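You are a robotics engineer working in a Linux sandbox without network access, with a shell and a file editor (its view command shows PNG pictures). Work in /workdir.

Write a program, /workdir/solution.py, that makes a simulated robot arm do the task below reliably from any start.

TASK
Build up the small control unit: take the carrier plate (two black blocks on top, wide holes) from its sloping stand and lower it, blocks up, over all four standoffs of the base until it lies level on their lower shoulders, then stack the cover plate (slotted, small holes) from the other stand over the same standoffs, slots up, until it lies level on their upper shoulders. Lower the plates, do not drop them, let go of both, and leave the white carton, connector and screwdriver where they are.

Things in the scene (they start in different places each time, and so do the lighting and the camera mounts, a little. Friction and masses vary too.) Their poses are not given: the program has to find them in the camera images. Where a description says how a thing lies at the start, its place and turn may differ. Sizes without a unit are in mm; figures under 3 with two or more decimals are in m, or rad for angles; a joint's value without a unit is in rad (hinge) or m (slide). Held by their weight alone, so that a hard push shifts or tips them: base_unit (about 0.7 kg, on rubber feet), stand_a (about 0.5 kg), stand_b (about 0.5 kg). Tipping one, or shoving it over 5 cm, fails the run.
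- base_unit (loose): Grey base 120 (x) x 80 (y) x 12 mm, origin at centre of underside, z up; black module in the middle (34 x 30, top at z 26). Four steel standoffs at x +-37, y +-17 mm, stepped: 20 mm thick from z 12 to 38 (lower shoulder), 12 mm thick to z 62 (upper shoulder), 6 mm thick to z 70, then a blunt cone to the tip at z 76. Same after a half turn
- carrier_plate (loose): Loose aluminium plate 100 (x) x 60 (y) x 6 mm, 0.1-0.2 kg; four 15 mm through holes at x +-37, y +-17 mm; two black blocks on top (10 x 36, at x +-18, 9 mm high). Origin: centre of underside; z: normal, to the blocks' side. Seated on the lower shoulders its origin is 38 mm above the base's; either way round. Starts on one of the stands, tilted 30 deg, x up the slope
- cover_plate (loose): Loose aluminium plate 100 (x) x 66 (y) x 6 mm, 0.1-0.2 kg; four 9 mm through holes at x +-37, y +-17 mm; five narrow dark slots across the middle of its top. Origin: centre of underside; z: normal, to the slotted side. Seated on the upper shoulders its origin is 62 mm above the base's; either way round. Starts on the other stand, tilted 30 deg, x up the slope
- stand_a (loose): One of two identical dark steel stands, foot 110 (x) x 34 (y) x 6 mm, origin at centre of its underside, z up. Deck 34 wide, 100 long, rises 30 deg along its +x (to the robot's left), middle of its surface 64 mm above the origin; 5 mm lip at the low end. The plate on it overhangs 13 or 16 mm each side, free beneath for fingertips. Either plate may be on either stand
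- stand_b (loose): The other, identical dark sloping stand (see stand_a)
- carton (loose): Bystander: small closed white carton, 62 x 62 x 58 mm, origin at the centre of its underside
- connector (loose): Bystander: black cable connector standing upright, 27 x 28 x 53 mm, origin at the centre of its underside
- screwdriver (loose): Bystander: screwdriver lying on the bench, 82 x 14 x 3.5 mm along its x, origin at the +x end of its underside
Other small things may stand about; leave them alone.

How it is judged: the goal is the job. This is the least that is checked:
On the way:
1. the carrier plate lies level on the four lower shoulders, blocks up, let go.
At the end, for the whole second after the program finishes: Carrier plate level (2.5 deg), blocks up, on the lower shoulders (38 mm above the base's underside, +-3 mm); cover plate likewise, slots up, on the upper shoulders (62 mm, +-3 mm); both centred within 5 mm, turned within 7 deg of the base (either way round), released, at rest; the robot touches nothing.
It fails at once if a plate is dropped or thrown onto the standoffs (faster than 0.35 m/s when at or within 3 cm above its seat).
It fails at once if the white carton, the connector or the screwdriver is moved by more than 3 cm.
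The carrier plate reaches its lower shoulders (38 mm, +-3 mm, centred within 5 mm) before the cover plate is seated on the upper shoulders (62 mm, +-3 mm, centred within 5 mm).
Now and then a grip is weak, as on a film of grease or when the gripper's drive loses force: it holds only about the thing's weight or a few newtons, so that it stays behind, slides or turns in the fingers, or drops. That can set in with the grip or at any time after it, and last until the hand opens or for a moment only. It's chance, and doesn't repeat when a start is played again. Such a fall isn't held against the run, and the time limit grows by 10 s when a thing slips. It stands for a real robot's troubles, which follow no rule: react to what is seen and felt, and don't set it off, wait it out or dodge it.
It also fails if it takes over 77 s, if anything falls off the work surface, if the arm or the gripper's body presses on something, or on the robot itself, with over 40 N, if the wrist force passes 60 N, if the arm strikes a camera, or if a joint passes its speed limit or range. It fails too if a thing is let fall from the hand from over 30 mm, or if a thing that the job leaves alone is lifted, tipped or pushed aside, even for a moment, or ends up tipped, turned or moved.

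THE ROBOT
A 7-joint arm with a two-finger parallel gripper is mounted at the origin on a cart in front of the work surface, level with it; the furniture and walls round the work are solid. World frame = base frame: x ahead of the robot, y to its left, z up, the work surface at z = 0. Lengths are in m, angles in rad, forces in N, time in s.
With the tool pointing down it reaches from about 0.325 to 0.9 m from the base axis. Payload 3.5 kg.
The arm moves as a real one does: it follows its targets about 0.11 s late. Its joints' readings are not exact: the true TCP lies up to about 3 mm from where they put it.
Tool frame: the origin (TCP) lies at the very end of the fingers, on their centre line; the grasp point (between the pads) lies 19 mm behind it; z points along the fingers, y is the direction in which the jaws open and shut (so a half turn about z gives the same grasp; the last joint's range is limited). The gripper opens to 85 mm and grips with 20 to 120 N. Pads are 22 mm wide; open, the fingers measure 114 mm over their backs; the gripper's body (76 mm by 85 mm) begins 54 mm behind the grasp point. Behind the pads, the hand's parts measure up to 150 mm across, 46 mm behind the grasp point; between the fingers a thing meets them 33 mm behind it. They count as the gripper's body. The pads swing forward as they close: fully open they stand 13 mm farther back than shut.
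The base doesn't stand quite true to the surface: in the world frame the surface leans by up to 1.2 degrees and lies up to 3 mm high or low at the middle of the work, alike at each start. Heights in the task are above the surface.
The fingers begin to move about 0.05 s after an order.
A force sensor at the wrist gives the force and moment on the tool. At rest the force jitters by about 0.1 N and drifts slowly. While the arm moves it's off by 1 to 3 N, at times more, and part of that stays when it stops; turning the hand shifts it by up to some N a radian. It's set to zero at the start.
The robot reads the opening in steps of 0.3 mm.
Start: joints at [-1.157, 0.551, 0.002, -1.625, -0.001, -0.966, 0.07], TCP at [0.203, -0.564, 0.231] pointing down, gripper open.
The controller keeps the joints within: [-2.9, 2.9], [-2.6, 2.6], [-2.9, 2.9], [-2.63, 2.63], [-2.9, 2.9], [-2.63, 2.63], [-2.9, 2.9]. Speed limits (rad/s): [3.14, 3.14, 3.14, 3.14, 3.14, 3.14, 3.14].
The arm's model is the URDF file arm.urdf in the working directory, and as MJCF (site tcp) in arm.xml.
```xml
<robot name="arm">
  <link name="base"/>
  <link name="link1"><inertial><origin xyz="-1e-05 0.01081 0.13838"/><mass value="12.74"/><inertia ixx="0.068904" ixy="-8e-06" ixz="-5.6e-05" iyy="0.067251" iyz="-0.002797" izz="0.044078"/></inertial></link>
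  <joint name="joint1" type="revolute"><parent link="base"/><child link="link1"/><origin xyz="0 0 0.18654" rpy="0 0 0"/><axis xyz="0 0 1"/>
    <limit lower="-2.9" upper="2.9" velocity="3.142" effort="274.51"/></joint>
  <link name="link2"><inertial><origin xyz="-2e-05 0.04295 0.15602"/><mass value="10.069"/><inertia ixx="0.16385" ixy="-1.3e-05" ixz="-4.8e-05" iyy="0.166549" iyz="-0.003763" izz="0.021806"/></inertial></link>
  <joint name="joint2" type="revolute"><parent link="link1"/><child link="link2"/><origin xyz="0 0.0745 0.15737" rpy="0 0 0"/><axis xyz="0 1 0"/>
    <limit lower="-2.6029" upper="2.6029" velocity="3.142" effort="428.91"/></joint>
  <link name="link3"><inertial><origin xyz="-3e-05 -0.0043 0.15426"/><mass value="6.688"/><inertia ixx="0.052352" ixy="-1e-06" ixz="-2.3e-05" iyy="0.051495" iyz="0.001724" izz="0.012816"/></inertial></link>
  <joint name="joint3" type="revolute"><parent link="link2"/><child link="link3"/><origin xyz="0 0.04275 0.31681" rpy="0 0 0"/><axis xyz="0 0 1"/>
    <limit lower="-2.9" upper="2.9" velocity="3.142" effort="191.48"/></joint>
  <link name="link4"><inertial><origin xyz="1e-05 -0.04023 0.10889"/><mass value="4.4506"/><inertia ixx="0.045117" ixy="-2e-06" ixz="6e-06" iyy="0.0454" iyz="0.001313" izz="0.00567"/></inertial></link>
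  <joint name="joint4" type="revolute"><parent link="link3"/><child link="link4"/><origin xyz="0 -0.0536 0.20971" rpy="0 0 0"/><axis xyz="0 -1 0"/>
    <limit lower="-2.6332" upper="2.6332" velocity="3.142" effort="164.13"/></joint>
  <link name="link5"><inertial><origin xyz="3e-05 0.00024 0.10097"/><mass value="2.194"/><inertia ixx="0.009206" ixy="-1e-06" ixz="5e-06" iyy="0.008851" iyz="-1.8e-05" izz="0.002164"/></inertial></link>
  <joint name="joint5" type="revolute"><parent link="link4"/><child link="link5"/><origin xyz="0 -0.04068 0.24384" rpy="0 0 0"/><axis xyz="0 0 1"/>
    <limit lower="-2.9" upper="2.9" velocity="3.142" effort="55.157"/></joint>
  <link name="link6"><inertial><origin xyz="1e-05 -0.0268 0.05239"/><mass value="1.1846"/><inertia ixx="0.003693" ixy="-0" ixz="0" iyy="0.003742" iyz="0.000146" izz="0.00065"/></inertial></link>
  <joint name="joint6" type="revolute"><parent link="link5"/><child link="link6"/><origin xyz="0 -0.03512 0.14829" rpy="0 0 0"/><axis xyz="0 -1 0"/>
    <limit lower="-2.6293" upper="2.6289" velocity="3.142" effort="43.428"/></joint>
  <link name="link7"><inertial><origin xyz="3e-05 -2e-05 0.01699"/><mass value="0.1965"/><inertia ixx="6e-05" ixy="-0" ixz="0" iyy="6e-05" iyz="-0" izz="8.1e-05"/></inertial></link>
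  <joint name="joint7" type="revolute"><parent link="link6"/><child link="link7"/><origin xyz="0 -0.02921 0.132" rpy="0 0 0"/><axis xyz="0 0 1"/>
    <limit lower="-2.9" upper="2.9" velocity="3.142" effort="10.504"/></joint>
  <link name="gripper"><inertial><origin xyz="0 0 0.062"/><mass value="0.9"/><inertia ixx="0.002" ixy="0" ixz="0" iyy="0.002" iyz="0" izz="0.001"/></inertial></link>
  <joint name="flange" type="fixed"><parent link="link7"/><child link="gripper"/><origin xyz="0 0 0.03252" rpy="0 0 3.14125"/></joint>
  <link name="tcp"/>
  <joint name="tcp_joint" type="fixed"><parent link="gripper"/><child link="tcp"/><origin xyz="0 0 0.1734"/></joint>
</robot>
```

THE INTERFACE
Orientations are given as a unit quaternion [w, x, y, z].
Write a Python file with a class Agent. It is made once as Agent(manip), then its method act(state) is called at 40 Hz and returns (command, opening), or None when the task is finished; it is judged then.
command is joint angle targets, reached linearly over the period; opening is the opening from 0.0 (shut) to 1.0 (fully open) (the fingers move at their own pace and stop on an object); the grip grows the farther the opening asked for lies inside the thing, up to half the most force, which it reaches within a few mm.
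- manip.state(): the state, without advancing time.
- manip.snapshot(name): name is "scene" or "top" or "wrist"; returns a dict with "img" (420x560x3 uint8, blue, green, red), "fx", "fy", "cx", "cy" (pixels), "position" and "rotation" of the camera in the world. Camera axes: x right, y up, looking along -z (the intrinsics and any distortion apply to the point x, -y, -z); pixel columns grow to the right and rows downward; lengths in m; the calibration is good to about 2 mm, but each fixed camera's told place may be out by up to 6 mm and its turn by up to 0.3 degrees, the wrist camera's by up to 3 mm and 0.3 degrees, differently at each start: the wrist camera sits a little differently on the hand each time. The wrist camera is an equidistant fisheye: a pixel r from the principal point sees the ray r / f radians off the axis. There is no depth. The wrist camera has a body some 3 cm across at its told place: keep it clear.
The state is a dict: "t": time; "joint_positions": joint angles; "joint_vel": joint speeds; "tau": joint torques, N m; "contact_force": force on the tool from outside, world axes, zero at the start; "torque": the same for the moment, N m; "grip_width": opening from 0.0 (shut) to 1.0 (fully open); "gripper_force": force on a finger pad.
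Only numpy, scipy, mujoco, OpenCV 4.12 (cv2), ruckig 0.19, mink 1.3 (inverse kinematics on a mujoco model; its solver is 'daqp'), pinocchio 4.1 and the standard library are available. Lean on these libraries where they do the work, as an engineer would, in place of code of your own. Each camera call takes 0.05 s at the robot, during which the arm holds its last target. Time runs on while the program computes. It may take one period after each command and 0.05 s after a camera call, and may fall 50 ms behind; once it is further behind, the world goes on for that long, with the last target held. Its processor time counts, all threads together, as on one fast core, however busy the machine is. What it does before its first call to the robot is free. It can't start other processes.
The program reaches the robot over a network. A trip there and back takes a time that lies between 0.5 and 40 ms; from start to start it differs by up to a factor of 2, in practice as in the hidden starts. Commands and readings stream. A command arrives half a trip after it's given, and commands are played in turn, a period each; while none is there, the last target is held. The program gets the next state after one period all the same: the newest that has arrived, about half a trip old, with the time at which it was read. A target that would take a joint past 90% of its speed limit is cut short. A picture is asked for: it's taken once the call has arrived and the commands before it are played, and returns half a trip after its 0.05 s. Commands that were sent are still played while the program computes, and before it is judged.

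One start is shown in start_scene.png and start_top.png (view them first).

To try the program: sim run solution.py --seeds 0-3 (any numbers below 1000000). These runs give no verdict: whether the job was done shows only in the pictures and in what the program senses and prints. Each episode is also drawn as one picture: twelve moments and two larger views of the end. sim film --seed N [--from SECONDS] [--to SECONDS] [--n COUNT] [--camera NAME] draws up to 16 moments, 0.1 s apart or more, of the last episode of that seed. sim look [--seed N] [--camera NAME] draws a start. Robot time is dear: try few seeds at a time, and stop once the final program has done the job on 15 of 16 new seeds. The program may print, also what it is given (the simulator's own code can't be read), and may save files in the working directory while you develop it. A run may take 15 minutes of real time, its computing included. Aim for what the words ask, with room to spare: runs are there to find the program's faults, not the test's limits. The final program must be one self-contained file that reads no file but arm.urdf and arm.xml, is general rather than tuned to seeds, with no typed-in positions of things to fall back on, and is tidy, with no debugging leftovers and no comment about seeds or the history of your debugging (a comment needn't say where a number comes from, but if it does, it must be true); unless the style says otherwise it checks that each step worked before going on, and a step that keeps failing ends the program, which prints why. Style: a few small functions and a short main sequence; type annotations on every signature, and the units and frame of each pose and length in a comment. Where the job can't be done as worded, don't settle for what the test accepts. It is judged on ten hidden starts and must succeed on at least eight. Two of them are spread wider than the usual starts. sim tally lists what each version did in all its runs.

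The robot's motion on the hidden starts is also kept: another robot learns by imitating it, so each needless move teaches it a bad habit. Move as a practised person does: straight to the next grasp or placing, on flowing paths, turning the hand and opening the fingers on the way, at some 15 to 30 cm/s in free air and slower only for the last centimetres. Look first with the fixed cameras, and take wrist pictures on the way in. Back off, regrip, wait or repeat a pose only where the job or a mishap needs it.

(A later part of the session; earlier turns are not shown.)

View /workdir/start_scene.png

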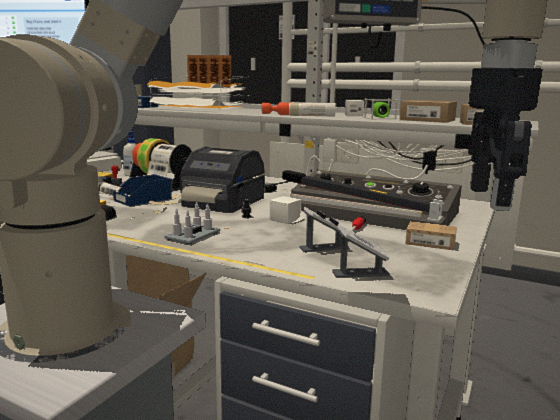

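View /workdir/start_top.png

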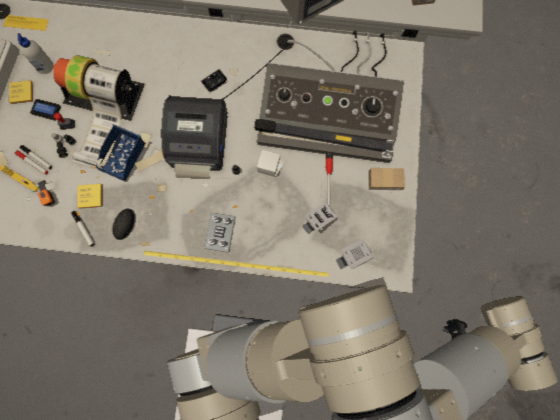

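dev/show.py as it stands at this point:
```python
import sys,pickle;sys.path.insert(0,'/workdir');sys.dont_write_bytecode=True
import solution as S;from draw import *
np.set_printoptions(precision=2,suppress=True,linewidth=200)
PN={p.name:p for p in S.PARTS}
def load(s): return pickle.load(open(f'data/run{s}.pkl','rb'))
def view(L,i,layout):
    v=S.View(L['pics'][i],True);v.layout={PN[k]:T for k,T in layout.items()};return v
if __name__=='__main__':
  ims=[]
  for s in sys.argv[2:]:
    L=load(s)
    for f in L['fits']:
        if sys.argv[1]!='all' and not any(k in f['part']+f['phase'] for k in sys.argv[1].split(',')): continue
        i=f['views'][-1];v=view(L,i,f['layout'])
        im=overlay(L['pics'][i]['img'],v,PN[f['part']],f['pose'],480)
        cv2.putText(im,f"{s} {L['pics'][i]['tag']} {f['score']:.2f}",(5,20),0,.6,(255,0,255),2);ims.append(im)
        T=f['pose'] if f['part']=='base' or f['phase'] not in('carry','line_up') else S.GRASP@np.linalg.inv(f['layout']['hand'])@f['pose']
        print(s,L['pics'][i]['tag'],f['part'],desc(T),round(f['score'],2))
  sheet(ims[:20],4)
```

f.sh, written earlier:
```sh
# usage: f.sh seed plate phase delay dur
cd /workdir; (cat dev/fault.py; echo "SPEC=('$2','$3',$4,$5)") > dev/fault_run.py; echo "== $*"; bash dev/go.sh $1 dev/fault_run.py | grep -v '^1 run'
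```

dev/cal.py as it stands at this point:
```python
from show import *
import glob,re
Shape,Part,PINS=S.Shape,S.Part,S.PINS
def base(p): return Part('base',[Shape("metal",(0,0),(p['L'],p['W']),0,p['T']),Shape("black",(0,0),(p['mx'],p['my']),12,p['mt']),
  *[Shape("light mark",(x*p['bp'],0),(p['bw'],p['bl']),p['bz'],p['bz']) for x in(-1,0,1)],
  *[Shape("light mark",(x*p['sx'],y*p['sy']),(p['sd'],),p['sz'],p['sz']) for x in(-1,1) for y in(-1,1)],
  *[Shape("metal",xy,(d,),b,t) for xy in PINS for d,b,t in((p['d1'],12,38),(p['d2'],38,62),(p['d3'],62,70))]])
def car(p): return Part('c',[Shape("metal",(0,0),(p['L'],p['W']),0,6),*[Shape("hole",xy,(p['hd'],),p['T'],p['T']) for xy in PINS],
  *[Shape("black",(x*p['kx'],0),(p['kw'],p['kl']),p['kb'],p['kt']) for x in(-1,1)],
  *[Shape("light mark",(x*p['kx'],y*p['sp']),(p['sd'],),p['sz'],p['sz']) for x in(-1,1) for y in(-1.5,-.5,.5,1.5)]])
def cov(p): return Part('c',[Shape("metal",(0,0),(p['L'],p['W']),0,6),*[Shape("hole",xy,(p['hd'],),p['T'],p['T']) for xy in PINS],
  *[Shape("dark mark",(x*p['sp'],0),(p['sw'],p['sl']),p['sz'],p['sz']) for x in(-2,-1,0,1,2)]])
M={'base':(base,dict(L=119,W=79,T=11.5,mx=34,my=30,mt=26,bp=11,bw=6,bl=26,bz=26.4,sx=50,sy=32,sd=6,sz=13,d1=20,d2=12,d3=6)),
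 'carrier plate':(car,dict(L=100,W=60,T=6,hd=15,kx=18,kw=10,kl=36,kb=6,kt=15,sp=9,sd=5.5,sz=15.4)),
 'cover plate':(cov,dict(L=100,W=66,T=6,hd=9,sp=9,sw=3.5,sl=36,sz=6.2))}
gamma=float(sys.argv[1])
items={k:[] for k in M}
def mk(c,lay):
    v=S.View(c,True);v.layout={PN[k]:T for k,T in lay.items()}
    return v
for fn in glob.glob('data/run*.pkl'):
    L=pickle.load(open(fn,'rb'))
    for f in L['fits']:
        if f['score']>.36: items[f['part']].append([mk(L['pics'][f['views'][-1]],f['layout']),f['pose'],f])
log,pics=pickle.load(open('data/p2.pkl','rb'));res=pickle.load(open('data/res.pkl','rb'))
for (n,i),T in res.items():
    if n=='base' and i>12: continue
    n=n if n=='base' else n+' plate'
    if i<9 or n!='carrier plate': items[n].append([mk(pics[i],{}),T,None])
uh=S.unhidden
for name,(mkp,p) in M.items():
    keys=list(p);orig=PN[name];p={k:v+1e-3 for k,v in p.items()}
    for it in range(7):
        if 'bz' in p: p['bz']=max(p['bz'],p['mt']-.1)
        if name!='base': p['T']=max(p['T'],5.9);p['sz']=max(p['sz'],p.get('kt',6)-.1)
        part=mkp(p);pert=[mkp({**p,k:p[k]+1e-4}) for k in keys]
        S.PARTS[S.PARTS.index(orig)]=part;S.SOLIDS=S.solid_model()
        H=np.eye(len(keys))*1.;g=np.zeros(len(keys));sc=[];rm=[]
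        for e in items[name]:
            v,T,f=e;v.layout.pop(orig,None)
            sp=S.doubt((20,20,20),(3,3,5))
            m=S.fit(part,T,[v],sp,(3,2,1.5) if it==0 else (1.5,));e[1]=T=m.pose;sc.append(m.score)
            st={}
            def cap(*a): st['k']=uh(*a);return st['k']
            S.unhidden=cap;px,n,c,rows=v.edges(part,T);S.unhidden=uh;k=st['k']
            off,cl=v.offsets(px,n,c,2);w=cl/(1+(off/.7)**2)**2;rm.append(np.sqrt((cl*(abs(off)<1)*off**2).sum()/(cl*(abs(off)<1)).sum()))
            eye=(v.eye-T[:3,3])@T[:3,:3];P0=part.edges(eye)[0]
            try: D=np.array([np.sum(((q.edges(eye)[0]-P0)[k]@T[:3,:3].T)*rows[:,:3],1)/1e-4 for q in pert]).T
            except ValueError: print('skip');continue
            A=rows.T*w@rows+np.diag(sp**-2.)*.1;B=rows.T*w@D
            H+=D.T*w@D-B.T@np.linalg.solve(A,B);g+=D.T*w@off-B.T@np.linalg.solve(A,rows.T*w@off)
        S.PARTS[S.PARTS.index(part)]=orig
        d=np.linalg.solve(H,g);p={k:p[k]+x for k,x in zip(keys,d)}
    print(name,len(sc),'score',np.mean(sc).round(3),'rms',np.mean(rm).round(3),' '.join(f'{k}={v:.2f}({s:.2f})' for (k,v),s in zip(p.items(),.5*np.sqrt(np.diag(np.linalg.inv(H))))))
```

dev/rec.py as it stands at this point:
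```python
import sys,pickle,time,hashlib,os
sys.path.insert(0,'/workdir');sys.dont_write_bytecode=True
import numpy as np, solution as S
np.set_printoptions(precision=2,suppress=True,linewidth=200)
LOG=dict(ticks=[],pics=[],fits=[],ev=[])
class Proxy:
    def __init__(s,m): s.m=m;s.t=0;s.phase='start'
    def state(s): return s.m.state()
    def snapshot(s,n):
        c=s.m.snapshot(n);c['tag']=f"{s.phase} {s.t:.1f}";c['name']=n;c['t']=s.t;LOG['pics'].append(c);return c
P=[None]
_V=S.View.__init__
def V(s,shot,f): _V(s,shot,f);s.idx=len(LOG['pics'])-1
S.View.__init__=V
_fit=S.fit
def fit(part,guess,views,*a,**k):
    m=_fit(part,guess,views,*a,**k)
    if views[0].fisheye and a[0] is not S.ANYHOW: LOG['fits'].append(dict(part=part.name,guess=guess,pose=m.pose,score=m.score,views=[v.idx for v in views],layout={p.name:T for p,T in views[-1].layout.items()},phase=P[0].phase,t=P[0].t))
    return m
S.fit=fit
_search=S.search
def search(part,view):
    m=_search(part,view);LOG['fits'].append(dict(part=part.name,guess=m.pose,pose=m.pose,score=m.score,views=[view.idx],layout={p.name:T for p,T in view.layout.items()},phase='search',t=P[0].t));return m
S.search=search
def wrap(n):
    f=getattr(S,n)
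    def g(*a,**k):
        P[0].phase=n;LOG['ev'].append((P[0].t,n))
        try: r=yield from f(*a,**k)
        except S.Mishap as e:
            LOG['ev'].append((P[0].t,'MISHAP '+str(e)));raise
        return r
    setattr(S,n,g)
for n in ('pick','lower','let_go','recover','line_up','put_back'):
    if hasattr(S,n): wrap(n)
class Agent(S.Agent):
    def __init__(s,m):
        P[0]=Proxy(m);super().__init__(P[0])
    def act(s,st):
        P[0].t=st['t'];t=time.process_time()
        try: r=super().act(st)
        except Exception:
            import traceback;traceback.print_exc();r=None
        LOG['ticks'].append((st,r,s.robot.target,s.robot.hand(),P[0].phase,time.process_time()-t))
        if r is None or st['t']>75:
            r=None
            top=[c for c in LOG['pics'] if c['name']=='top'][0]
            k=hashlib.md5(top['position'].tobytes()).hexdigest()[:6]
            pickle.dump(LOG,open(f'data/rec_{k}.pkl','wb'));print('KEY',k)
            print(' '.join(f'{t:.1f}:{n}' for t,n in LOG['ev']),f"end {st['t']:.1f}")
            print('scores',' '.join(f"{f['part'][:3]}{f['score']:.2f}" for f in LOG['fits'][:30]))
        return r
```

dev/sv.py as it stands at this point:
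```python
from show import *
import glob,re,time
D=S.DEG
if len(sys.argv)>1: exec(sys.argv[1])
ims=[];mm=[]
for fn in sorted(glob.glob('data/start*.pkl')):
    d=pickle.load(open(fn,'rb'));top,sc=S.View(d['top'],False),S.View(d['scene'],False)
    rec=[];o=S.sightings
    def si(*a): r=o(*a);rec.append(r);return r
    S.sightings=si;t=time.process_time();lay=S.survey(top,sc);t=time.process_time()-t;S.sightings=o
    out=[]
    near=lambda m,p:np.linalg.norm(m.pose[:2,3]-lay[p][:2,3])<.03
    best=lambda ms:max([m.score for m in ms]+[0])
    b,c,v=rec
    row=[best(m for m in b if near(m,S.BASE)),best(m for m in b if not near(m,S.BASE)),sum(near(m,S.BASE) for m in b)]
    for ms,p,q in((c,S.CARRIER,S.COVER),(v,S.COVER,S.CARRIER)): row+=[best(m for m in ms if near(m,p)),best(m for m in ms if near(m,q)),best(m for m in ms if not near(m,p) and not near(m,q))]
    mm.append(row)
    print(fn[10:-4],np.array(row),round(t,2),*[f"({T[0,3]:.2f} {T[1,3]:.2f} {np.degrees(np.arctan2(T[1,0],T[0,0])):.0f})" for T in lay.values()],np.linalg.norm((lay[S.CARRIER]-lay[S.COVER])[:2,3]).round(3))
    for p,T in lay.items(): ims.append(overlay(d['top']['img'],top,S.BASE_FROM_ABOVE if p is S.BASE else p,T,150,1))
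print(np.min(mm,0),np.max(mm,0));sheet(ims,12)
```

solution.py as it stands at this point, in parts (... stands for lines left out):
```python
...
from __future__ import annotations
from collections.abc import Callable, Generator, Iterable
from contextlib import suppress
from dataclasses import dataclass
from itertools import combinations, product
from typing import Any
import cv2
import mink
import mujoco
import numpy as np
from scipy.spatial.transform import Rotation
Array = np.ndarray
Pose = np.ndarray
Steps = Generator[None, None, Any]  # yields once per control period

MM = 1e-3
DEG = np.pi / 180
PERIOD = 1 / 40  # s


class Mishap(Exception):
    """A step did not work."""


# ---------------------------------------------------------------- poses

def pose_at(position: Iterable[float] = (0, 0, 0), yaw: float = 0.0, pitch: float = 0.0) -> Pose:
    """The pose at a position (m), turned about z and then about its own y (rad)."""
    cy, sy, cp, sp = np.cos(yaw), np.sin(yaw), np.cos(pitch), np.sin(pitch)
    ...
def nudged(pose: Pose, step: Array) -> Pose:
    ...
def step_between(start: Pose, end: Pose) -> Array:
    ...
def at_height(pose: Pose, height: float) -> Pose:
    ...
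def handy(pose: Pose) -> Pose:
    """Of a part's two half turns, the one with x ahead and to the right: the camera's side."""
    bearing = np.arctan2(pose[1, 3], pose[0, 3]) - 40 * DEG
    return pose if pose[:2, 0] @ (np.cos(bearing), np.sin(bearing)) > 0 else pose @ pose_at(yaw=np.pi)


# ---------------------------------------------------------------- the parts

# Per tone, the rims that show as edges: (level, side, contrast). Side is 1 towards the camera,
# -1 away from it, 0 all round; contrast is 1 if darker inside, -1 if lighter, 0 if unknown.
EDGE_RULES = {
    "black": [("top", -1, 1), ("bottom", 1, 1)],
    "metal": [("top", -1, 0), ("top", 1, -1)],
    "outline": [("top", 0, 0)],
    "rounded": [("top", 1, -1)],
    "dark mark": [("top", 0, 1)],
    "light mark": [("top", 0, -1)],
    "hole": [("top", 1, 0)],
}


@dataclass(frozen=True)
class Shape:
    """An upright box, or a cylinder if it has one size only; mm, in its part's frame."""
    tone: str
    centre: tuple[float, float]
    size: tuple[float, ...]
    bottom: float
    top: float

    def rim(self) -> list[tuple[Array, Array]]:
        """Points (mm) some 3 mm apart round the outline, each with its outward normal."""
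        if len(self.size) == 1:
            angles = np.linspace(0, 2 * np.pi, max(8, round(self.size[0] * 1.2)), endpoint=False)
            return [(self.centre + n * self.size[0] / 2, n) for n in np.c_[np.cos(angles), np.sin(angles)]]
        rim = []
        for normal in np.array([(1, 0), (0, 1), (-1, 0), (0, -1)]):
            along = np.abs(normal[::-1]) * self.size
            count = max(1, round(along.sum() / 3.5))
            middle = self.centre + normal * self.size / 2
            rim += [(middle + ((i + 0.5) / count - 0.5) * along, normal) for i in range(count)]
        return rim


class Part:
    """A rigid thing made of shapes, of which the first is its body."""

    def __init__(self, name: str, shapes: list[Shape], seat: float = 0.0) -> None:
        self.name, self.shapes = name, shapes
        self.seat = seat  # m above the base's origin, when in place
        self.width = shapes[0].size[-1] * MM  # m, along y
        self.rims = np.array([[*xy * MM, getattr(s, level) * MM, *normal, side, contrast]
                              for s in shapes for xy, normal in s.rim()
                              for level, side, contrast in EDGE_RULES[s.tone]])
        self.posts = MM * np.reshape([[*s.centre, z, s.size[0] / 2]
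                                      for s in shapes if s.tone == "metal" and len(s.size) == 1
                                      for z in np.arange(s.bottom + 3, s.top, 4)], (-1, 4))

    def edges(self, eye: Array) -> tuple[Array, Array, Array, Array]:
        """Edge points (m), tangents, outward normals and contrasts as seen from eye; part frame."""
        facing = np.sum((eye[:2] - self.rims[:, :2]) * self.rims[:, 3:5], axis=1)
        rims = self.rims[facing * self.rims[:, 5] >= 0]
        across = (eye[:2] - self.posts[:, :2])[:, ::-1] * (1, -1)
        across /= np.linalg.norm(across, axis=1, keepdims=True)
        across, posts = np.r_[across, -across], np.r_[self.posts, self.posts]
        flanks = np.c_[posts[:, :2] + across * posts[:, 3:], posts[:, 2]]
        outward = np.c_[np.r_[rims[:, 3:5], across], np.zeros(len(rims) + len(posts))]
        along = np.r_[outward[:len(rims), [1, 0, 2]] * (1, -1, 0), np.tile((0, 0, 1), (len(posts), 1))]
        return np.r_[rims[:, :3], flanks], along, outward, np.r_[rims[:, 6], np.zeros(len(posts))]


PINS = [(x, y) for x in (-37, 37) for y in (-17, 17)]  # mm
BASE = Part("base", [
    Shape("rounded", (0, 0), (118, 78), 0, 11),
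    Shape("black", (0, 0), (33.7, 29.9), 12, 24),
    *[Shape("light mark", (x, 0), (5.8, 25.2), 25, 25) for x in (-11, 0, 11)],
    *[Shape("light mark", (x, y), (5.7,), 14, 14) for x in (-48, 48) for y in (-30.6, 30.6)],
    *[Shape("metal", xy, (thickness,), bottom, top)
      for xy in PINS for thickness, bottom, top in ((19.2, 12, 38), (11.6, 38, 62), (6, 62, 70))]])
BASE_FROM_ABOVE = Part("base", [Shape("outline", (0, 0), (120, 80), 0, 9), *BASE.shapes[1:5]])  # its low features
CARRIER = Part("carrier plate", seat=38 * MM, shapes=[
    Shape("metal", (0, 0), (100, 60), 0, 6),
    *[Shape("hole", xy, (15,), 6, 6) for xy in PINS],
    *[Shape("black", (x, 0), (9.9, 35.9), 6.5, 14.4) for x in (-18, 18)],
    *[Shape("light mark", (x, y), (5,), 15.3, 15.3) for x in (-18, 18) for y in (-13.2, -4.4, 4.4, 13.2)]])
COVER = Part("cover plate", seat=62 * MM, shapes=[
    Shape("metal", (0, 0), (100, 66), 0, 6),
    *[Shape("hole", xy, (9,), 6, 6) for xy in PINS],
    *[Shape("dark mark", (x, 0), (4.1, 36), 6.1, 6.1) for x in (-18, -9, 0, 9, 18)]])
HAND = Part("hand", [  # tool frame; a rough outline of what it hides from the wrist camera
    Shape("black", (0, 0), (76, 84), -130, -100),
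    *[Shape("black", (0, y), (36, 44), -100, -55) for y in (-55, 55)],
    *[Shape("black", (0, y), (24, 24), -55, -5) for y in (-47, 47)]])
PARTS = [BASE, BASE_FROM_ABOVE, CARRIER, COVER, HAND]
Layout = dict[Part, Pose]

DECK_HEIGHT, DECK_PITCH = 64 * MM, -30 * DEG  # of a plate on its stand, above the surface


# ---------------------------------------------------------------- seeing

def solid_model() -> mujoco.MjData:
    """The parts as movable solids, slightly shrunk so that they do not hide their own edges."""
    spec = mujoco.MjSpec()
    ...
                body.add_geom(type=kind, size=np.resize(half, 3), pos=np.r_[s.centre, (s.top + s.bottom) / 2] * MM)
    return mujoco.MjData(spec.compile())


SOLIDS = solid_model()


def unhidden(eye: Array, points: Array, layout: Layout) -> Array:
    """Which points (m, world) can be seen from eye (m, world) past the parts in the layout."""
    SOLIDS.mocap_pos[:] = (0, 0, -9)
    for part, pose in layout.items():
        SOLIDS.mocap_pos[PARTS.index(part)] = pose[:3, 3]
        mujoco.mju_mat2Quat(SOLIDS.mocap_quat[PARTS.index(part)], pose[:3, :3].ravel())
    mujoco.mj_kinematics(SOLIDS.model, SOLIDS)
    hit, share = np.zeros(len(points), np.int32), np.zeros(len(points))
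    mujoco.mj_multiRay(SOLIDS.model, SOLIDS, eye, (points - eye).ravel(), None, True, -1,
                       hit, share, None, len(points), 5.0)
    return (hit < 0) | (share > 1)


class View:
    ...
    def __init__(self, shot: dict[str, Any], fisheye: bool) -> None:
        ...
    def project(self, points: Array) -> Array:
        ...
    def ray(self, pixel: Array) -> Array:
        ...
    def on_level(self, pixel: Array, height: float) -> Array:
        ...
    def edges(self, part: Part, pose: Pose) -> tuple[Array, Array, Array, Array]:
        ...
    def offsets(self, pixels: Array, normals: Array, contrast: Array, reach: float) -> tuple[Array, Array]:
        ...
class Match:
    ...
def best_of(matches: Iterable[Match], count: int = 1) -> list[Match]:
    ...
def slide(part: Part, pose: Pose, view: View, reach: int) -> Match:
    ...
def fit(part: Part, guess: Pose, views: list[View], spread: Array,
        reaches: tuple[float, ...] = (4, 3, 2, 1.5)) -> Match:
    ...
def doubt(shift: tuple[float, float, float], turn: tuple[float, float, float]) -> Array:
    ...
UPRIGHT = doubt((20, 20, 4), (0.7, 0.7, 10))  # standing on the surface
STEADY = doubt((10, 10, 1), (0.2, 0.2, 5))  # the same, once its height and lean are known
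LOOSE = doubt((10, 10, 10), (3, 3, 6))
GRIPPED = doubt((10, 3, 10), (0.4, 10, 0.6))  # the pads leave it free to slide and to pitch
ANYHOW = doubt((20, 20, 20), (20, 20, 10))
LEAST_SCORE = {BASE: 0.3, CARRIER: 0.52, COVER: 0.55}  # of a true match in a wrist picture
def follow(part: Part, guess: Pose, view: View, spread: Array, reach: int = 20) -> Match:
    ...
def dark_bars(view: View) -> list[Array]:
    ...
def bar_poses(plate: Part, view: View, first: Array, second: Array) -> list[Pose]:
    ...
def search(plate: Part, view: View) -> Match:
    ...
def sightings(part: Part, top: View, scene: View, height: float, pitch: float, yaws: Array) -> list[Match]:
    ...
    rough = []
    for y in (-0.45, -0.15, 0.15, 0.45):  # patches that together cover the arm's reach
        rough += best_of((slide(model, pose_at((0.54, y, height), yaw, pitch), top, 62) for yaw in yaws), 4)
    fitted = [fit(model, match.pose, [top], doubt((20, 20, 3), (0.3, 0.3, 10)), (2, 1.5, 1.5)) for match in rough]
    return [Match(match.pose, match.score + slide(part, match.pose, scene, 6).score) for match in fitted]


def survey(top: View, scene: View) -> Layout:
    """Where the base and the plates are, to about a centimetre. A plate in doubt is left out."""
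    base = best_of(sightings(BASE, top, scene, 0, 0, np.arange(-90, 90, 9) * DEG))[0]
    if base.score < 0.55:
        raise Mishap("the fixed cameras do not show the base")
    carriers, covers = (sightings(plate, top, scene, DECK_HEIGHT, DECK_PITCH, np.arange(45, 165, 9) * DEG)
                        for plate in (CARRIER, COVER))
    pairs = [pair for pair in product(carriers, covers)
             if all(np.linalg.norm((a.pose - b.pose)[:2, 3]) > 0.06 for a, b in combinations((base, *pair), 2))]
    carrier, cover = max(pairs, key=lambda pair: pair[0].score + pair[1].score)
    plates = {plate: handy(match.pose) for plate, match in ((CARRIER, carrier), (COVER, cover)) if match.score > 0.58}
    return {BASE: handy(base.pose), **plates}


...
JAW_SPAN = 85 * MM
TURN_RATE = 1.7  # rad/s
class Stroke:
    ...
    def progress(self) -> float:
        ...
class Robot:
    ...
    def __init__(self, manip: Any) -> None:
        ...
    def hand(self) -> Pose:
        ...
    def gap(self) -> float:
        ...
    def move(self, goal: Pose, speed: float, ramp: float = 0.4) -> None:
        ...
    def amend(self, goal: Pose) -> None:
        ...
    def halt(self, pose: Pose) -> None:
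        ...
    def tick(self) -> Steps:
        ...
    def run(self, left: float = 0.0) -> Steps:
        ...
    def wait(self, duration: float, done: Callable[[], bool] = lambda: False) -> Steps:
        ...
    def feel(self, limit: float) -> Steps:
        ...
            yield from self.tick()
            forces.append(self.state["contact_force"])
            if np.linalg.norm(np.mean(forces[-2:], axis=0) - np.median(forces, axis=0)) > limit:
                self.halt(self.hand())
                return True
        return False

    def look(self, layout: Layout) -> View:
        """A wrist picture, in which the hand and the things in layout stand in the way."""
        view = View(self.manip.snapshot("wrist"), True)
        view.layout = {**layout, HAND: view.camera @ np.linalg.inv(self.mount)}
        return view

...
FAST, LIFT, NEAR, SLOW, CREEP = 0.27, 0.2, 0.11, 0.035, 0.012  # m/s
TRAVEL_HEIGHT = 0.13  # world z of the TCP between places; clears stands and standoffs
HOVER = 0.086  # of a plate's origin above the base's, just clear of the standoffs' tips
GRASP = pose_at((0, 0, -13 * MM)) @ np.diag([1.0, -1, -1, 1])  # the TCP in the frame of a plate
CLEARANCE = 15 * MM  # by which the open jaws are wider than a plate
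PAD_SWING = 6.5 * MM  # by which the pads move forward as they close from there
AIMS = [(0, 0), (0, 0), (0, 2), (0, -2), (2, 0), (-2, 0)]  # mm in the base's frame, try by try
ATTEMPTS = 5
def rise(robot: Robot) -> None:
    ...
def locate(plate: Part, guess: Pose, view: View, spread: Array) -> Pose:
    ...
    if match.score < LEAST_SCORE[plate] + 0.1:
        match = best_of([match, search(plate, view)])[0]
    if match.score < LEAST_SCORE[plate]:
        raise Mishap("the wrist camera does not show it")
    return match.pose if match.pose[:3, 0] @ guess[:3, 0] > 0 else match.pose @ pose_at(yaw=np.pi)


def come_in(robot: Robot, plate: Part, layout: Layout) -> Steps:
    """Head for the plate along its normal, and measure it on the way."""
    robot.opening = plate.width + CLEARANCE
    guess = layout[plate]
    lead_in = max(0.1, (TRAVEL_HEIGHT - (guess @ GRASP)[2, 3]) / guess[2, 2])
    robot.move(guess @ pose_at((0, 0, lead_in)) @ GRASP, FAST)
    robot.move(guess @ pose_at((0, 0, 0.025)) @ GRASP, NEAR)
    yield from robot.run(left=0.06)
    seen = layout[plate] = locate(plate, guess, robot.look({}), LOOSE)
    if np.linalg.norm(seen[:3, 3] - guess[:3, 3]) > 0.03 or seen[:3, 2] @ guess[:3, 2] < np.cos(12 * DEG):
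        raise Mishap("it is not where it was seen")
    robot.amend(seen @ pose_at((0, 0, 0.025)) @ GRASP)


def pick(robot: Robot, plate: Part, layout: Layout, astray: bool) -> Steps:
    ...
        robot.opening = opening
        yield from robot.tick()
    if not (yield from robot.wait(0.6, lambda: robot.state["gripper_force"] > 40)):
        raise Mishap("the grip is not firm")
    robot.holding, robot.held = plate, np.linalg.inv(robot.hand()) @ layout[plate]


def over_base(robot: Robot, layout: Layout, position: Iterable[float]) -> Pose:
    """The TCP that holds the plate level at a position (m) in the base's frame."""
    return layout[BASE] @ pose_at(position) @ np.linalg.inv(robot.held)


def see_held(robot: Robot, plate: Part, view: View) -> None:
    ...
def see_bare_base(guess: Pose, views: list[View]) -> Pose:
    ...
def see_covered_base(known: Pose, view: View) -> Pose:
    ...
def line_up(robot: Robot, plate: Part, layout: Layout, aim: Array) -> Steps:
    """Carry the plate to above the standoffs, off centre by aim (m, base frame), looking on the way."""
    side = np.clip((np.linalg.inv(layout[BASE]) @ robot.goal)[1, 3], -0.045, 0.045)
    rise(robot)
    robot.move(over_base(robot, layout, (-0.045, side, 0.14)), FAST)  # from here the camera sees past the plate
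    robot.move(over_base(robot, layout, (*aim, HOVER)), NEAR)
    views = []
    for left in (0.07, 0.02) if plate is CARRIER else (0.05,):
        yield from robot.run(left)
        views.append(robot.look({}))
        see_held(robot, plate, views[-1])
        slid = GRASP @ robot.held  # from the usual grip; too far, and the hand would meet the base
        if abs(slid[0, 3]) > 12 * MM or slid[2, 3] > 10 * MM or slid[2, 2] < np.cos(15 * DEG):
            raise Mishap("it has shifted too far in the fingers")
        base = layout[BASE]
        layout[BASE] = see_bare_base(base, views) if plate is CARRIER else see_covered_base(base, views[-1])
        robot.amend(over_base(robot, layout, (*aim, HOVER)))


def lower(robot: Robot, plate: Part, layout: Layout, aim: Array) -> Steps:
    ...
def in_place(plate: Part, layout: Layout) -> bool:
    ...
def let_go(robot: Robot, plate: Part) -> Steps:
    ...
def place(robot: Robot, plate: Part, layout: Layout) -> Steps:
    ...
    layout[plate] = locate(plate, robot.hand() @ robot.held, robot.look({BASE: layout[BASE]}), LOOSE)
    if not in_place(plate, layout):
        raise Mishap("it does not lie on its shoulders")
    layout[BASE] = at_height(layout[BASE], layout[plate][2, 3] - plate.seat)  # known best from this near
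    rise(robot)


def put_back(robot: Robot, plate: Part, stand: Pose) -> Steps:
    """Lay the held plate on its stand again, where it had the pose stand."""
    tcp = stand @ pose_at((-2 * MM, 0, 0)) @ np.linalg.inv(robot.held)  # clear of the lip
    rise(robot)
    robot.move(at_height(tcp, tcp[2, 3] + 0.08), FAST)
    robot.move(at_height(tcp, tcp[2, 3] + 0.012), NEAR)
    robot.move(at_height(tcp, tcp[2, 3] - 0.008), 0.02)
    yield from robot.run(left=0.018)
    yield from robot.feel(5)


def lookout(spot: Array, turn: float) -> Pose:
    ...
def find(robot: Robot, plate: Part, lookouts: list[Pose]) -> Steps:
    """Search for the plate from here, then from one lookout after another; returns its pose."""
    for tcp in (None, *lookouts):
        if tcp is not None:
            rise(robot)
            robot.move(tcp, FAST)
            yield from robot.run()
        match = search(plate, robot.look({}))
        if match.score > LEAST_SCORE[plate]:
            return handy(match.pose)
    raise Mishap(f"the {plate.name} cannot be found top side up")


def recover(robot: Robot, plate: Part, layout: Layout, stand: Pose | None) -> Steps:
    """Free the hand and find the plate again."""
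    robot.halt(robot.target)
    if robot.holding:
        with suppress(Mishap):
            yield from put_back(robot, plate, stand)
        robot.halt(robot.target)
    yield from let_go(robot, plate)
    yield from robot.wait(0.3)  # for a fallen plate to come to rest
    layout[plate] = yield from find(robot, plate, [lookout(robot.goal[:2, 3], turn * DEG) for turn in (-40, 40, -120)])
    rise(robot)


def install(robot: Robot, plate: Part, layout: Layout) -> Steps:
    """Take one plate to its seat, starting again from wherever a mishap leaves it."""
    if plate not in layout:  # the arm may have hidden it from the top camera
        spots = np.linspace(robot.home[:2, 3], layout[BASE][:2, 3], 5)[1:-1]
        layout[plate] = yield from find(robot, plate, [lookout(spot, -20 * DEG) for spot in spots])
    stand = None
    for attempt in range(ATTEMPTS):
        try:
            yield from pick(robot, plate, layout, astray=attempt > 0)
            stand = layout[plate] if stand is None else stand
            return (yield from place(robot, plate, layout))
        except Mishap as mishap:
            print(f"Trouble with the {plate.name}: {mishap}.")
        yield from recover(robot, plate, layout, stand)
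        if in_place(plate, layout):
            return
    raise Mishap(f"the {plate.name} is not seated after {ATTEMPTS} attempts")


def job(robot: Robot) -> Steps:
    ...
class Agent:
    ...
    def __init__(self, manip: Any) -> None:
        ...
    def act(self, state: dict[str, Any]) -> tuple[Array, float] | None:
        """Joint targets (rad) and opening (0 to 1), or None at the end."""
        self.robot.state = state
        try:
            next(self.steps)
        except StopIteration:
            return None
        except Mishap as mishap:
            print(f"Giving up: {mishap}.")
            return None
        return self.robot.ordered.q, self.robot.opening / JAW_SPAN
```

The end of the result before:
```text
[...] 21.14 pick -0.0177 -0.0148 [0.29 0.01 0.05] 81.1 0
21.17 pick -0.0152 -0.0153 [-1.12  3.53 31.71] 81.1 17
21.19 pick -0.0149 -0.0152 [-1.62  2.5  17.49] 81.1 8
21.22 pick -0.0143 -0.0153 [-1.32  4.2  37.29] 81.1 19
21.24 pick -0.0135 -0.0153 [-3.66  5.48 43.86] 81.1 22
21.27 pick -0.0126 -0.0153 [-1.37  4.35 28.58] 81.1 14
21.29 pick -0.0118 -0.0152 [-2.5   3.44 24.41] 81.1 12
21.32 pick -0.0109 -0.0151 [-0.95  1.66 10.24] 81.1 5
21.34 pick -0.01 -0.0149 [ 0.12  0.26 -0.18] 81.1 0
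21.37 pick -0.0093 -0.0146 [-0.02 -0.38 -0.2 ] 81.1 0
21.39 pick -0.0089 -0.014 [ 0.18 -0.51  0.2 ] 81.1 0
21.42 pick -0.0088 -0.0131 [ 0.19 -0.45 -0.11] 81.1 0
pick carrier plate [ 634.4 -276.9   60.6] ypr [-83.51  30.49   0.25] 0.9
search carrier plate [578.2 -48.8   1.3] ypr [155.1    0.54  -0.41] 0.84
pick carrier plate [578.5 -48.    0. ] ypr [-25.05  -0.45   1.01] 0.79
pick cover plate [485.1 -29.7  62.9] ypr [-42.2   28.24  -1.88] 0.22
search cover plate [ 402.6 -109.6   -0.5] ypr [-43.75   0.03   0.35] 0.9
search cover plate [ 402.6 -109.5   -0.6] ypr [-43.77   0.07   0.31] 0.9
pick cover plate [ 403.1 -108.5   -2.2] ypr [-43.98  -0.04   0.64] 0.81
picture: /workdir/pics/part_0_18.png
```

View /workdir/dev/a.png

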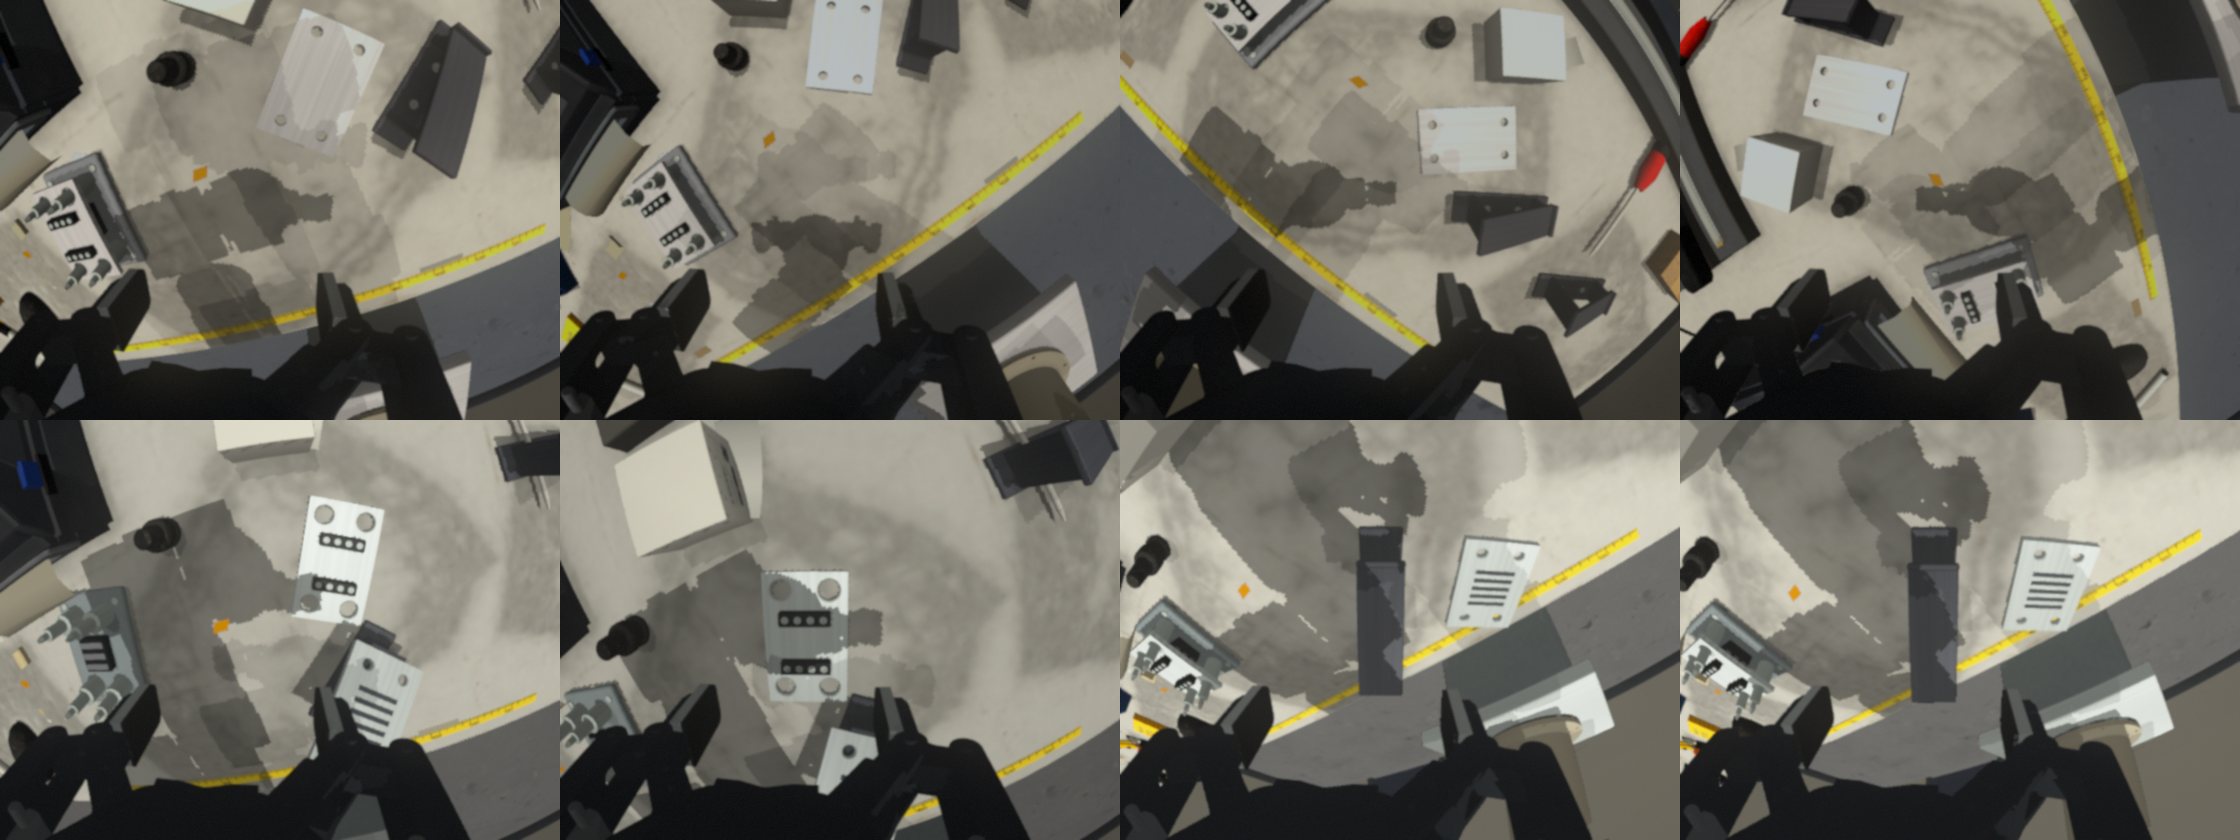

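```bash
cd /workdir; python - <<'E'
s=open('solution.py').read()
def R(a,b):
    global s
    assert a in s,a
    s=s.replace(a,b)
R('''PARTS = [BASE, BASE_FROM_ABOVE, CARRIER, COVER, HAND]
''','''GRIPPER = Part("gripper", [  # tool frame; the room that the open hand needs on its way in
    Shape("black", (0, 0), (76, 85), -200, -73),
    Shape("black", (0, 0), (40, 144), -200, -52),
    *[Shape("black", (0, y), (22, 14), -52, -10) for y in (-46, 46)]])
STANDS = {plate: Part("stand", [  # x down the slope; steps that enclose the deck
    Shape("black", (0, 0), (110, 34), 0, 6),
    *[Shape("black", (x, 0), (22, 34), 6, 70 - 0.58 * x) for x in (-33, -11, 11, 33)]]) for plate in (CARRIER, COVER)}
PARTS = [BASE, BASE_FROM_ABOVE, CARRIER, COVER, HAND, GRIPPER, *STANDS.values()]
''')
R('''DECK_HEIGHT, DECK_PITCH = 64 * MM, -30 * DEG  # of a plate on its stand, above the surface
''','''DECK_HEIGHT, DECK_PITCH = 64 * MM, 30 * DEG  # of a plate on its stand, x down the slope
''')
R("np.arange(45, 165, 9)","np.arange(-135, -15, 9)")
i=s.index("def unhidden");j=s.index("    hit, share")
s=s[:i]+'''def arrange(layout: Layout) -> None:
    """Put the solids where the layout has them, and the others out of the way."""
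    SOLIDS.mocap_pos[:] = (0, 0, -9)
    for part, pose in layout.items():
        SOLIDS.mocap_pos[PARTS.index(part)] = pose[:3, 3]
        mujoco.mju_mat2Quat(SOLIDS.mocap_quat[PARTS.index(part)], pose[:3, :3].ravel())
    mujoco.mj_kinematics(SOLIDS.model, SOLIDS)


def room(tcp: Pose, layout: Layout) -> float:
    """The gap (m, up to 5 mm) between the open hand at tcp and the parts in the layout."""
    arrange({**layout, GRIPPER: tcp})
    is_hand = SOLIDS.model.geom_bodyid == PARTS.index(GRIPPER) + 1
    return min(mujoco.mj_geomDistance(SOLIDS.model, SOLIDS, a, b, 5 * MM, None)
               for a, b in product(np.flatnonzero(is_hand), np.flatnonzero(~is_hand)))


def unhidden(eye: Array, points: Array, layout: Layout) -> Array:
    """Which points (m, world) can be seen from eye (m, world) past the parts in the layout."""
    arrange(layout)
'''+s[j:]
R('''    return {BASE: handy(base.pose), **plates}''','''    return {BASE: handy(base.pose), **plates, **{STANDS[plate]: stand_under(pose) for plate, pose in plates.items()}}''')
R('''def survey(''','''def stand_under(plate_pose: Pose) -> Pose:
    """The pose of the stand on which a plate lies."""
    downhill = np.arctan2(plate_pose[1, 2], plate_pose[0, 2])
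    return pose_at(plate_pose[:3, 3] - (0, 0, DECK_HEIGHT), downhill)


def survey(''')
i=s.index("def come_in");j=s.index("def over_base")
s=s[:i]+'''def free_grasp(plate: Part, layout: Layout) -> Pose:
    """A TCP in the plate's frame with room for the hand, as near to the usual one as may be."""
    others = {part: pose for part, pose in layout.items() if part is not plate}
    grasps = [pose_at((x * MM, 0, 0), pitch=pitch * DEG) @ GRASP
              for x in (0, -9, 9, -20, 20, -30, 30, -40, 40) for pitch in (0, -13, 13)]
    gaps = [round(room(layout[plate] @ grasp, others), 3) for grasp in grasps]
    if max(gaps) < -3 * MM:
        raise GiveUp(f"the {plate.name} lies where the hand has no room to grip it")
    return grasps[np.argmax(gaps)]


def come_in(robot: Robot, plate: Part, layout: Layout, grasp: Pose, short: float) -> Steps:
    """Head for a grasp (plate frame) until short (m) of it, measuring the plate on the way."""
    robot.opening = plate.width + CLEARANCE
    guess = layout[plate]
    tcp = guess @ grasp
    robot.move(tcp @ pose_at((0, 0, -max(0.1, (tcp[2, 3] - TRAVEL_HEIGHT) / tcp[2, 2]))), FAST)
    robot.move(tcp @ pose_at((0, 0, -short)), NEAR)
    yield from robot.run(left=0.085 - short)
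    seen = layout[plate] = locate(plate, guess, robot.look({}), LOOSE)
    if np.linalg.norm(seen[:3, 3] - guess[:3, 3]) > 0.03 or seen[:3, 2] @ guess[:3, 2] < np.cos(12 * DEG):
        raise Mishap("it is not where it was seen")
    robot.amend(seen @ grasp @ pose_at((0, 0, -short)))


def grip(robot: Robot, plate: Part, pose: Pose) -> Steps:
    """Close on the plate, which lies at pose, and check that the grip is firm."""
    for opening in np.linspace(robot.opening, plate.width - 12 * MM, 11):
        robot.opening = opening
        yield from robot.tick()
    if not (yield from robot.wait(0.6, lambda: robot.state["gripper_force"] > 40)):
        raise Mishap("the grip is not firm")
    robot.holding, robot.held = plate, np.linalg.inv(robot.hand()) @ pose


def pick(robot: Robot, plate: Part, layout: Layout) -> Steps:
    """Grip the plate on its stand, across its width."""
    yield from come_in(robot, plate, layout, GRASP, short=0.025)
    layout[STANDS[plate]] = stand_under(layout[plate])
    robot.move(layout[plate] @ GRASP, 0.07, ramp=0.3)
    yield from robot.run(left=0.03)
    if (yield from robot.feel(12)):
        raise Mishap("the fingers met something on the way in")
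    yield from grip(robot, plate, layout[plate])


def pick_stray(robot: Robot, plate: Part, layout: Layout) -> Steps:
    """Grip the plate wherever a mishap has left it, feeling the way down."""
    grasp = free_grasp(plate, layout)
    low = layout[plate][2, 3] < 0.035  # then the fingertips may meet what it lies on
    yield from come_in(robot, plate, layout, grasp, short=0.07 if low else 0.03)
    tcp = layout[plate] @ grasp
    robot.move(tcp @ pose_at((0, 0, -10 * MM)), SLOW, ramp=0.3)
    robot.move(tcp @ pose_at((0, 0, PAD_SWING if low else 0)), CREEP, ramp=0.2)
    touched = yield from robot.feel(7)
    if touched and (np.linalg.inv(tcp) @ robot.goal)[2, 3] < -9 * MM:
        raise Mishap("the fingers met something on the way in")
    if touched or low:
        robot.move(robot.goal @ pose_at((0, 0, -PAD_SWING)), SLOW, ramp=0.1)
        yield from robot.run()
    yield from grip(robot, plate, layout[plate])


def check_grip(robot: Robot) -> None:
    """Make sure that the plate is held so that the hand will clear the base."""
    slid = GRASP @ robot.held
    if abs(slid[0, 3]) > 12 * MM or slid[2, 3] > 10 * MM or slid[2, 2] < np.cos(15 * DEG):
        raise Mishap("it needs a better grip")


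'''+s[j:]
R('''        slid = GRASP @ robot.held  # from the usual grip; too far, and the hand would meet the base
        if abs(slid[0, 3]) > 12 * MM or slid[2, 3] > 10 * MM or slid[2, 2] < np.cos(15 * DEG):
            raise Mishap("it has shifted too far in the fingers")
''','''        check_grip(robot)
''')
R('''    side = np.clip(''','''    check_grip(robot)
    side = np.clip(''')
R('''def put_back(robot: Robot, plate: Part, stand: Pose) -> Steps:
    """Lay the held plate on its stand again, where it had the pose stand."""
    tcp = stand @ pose_at((-2 * MM, 0, 0)) @ np.linalg.inv(robot.held)  # clear of the lip
''','''def put_back(robot: Robot, stand: Pose) -> Steps:
    """Lay the held plate on a stand, a little uphill of the lip."""
    tcp = stand @ pose_at((0, 0, DECK_HEIGHT), pitch=DECK_PITCH) @ pose_at((-4 * MM, 0, 0)) @ np.linalg.inv(robot.held)
''')
R('''    robot.move(at_height(tcp, tcp[2, 3] - 0.008), 0.02)
    yield from robot.run(left=0.018)''','''    robot.move(at_height(tcp, tcp[2, 3] - 0.012), CREEP)
    yield from robot.run(left=0.022)''')
R("put_back(robot, plate, stand)","put_back(robot, layout[STANDS[plate]])")
R("layout: Layout, stand: Pose | None)","layout: Layout)")
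R('''    stand = None
''','''        layout[STANDS[plate]] = stand_under(layout[plate])
''')
R('''            yield from pick(robot, plate, layout, astray=attempt > 0)
            stand = layout[plate] if stand is None else stand
''','''            yield from (pick_stray if attempt else pick)(robot, plate, layout)
''')
R("recover(robot, plate, layout, stand)","recover(robot, plate, layout)")
R('''    """A step did not work."""
''','''    """A step did not work, but may be tried again."""


class GiveUp(Exception):
    """The job cannot be finished."""
''')
R('raise Mishap("the fixed cameras','raise GiveUp("the fixed cameras')
R('raise Mishap(f"the {plate.name} cannot','raise GiveUp(f"the {plate.name} cannot')
R('raise Mishap(f"the {plate.name} is not seated','raise GiveUp(f"the {plate.name} is not seated')
R('''        except Mishap as mishap:
            print(f"Giving up: {mishap}.")''','''        except GiveUp as reason:
            print(f"Giving up: {reason}.")''')
open('solution.py','w').write(s)
E
sed -i "s/('pick','lower'/('pick','pick_stray','lower'/" dev/rec.py
sed -i 's/for p,T in lay.items(): ims/for p,T in list(lay.items())[:3]: ims/' dev/sv.py; python dev/sv.py | tail -3
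python - <<'E'
import sys;sys.path.insert(0,'dev')
from show import *
import glob
for fn in sorted(glob.glob('data/run*.pkl')):
    L=pickle.load(open(fn,'rb'));g=np.array([x[0]['gripper_force'] for x in L['ticks'] if x[4] in('line_up','carry','lower')][:]);print(fn[8:-4],(g<45).sum(),end='; ')
E
bash dev/f.sh 13 car line_up 1.3 0.3; bash dev/f.sh 18 cov line_up 2.0 0.3; bash dev/f.sh 20 car line_up 1.0 0.3; bash dev/f.sh 21 cov lower 0.5 0.3
```

```text
108 [0.86 0.5  4.   1.04 0.79 0.42 1.25 0.64 0.38] 1.07 (0.54 0.06 -13) (0.45 -0.43 -77) (0.45 -0.12 -84) (0.45 -0.43 -81) (0.45 -0.12 -90) 0.309
109 [1.   0.43 3.   0.97 0.66 0.49 0.98 0.61 0.39] 1.07 (0.45 0.17 -8) (0.45 -0.25 -71) (0.55 -0.44 -68) (0.45 -0.25 -63) (0.55 -0.44 -72) 0.207
110 [0.68 0.42 3.   0.67 0.53 0.45 0.88 0.36 0.43] 1.01 (0.42 0.16 1) (0.54 -0.15 -58) (0.39 -0.24 -67) (0.54 -0.15 -54) (0.39 -0.24 -72) 0.178
0 0; 1 0; 10 0; 11 0; 12 35; 13 15; 14 15; 15 13; 16 19; 17 12; 19 312; 2 0; 3 0; 4 0; 5 0; 6 5; 7 0; 8 0; 9 0; == 13 car line_up 1.3 0.3
seed 13: ran (29.97 s, 1.57 s of it while the program computed)
  peaks : {'wrist_N': 23.32, 'joint_speed': 0.65}
  printed:
    Trouble with the carrier plate: it slipped out of the fingers.
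    Trouble with the cover plate: it is not where it was seen.
    0.1:pick 4.9:line_up 6.6:MISHAP it slipped out of the fingers 6.6:recover 6.6:let_go 7.1:pick_stray 11.8:line_up 14.1:lower 16.2:let_go 16.4:pick 18.2:MISHAP it is not where it was seen 18.2:recover 18.2:let_go 18.8:pick_stray 23.7:line_up 26.0:lower 27.7:let_go end 28.6
    scores car0.91 car0.84 car0.79 car0.72 bas0.62 car0.71 bas0.56 car0.81 cov0.20 cov0.88 cov0.88 cov0.81 cov0.76 car0.79 cov0.79
seed 13 drawn, picture: /workdir/pics/film_59_13.png
== 18 cov line_up 2.0 0.3
seed 18: ran (24.92 s, 1.44 s of it while the program computed)
  peaks : {'wrist_N': 11.4, 'joint_speed': 0.38}
  printed:
    Trouble with the cover plate: it slipped out of the fingers.
    0.1:pick 5.0:line_up 7.0:lower 9.0:let_go 9.2:pick 13.4:line_up 13.8:MISHAP it slipped out of the fingers 13.8:recover 13.8:let_go 14.3:pick_stray 17.9:line_up 20.4:lower 22.5:let_go end 23.6
    scores car0.91 car0.71 bas0.64 car0.72 bas0.58 car0.81 cov0.87 cov0.87 cov0.82 cov0.81 car0.90 cov0.81 cov0.84
seed 18 drawn, picture: /workdir/pics/film_60_18.png
== 20 car line_up 1.0 0.3
seed 20: ran (26.69 s, 1.19 s of it while the program computed)
  peaks : {'wrist_N': 16.55, 'joint_speed': 0.4}
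  printed:
    Trouble with the carrier plate: it slipped out of the fingers.
    0.1:pick 4.8:line_up 6.3:MISHAP it slipped out of the fingers 6.3:recover 6.3:let_go 6.8:pick_stray 11.4:line_up 13.8:lower 15.9:let_go 16.1:pick 20.2:line_up 22.6:lower 24.4:let_go end 25.4
    scores car0.87 car0.84 car0.80 car0.72 bas0.61 car0.75 bas0.55 car0.76 cov0.87 cov0.75 car0.78 cov0.77
seed 20 drawn, picture: /workdir/pics/film_61_20.png
== 21 cov lower 0.5 0.3
seed 21: ran (19.14 s, 1.18 s of it while the program computed)
  peaks : {'wrist_N': 9.33, 'joint_speed': 0.27}
  printed:
    Trouble with the cover plate: it slipped out of the fingers.
    0.1:pick 4.8:line_up 7.3:lower 9.2:let_go 9.3:pick 13.2:line_up 15.3:lower 16.3:MISHAP it slipped out of the fingers 16.3:recover 16.3:let_go end 17.8
    scores car0.81 car0.75 bas0.67 car0.73 bas0.63 car0.80 cov0.87 cov0.77 car0.83 cov0.82
seed 21 drawn, picture: /workdir/pics/film_62_21.png
Traceback (most recent call last):
  File "/workdir/dev/sv.py", line 16, in <module>
    for ms,p,q in((c,S.CARRIER,S.COVER),(v,S.COVER,S.CARRIER)): row+=[best(m for m in ms if near(m,p)),best(m for m in ms if near(m,q)),best(m for m in ms if not near(m,p) and not near(m,q))]
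                                                                                                       ~~~~^^^^^^^^^^^^^^^^^^^^^^^^^^^^
  File "/workdir/dev/sv.py", line 13, in <lambda>
    best=lambda ms:max([m.score for m in ms]+[0])
                                         ^^
  File "/workdir/dev/sv.py", line 16, in <genexpr>
    for ms,p,q in((c,S.CARRIER,S.COVER),(v,S.COVER,S.CARRIER)): row+=[best(m for m in ms if near(m,p)),best(m for m in ms if near(m,q)),best(m for m in ms if not near(m,p) and not near(m,q))]
                                                                                                                             ~~~~^^^^^
  File "/workdir/dev/sv.py", line 12, in <lambda>
    near=lambda m,p:np.linalg.norm(m.pose[:2,3]-lay[p][:2,3])<.03
                                                ~~~^^^
KeyError: <solution.Part object at 0x7f5c10619480>
```

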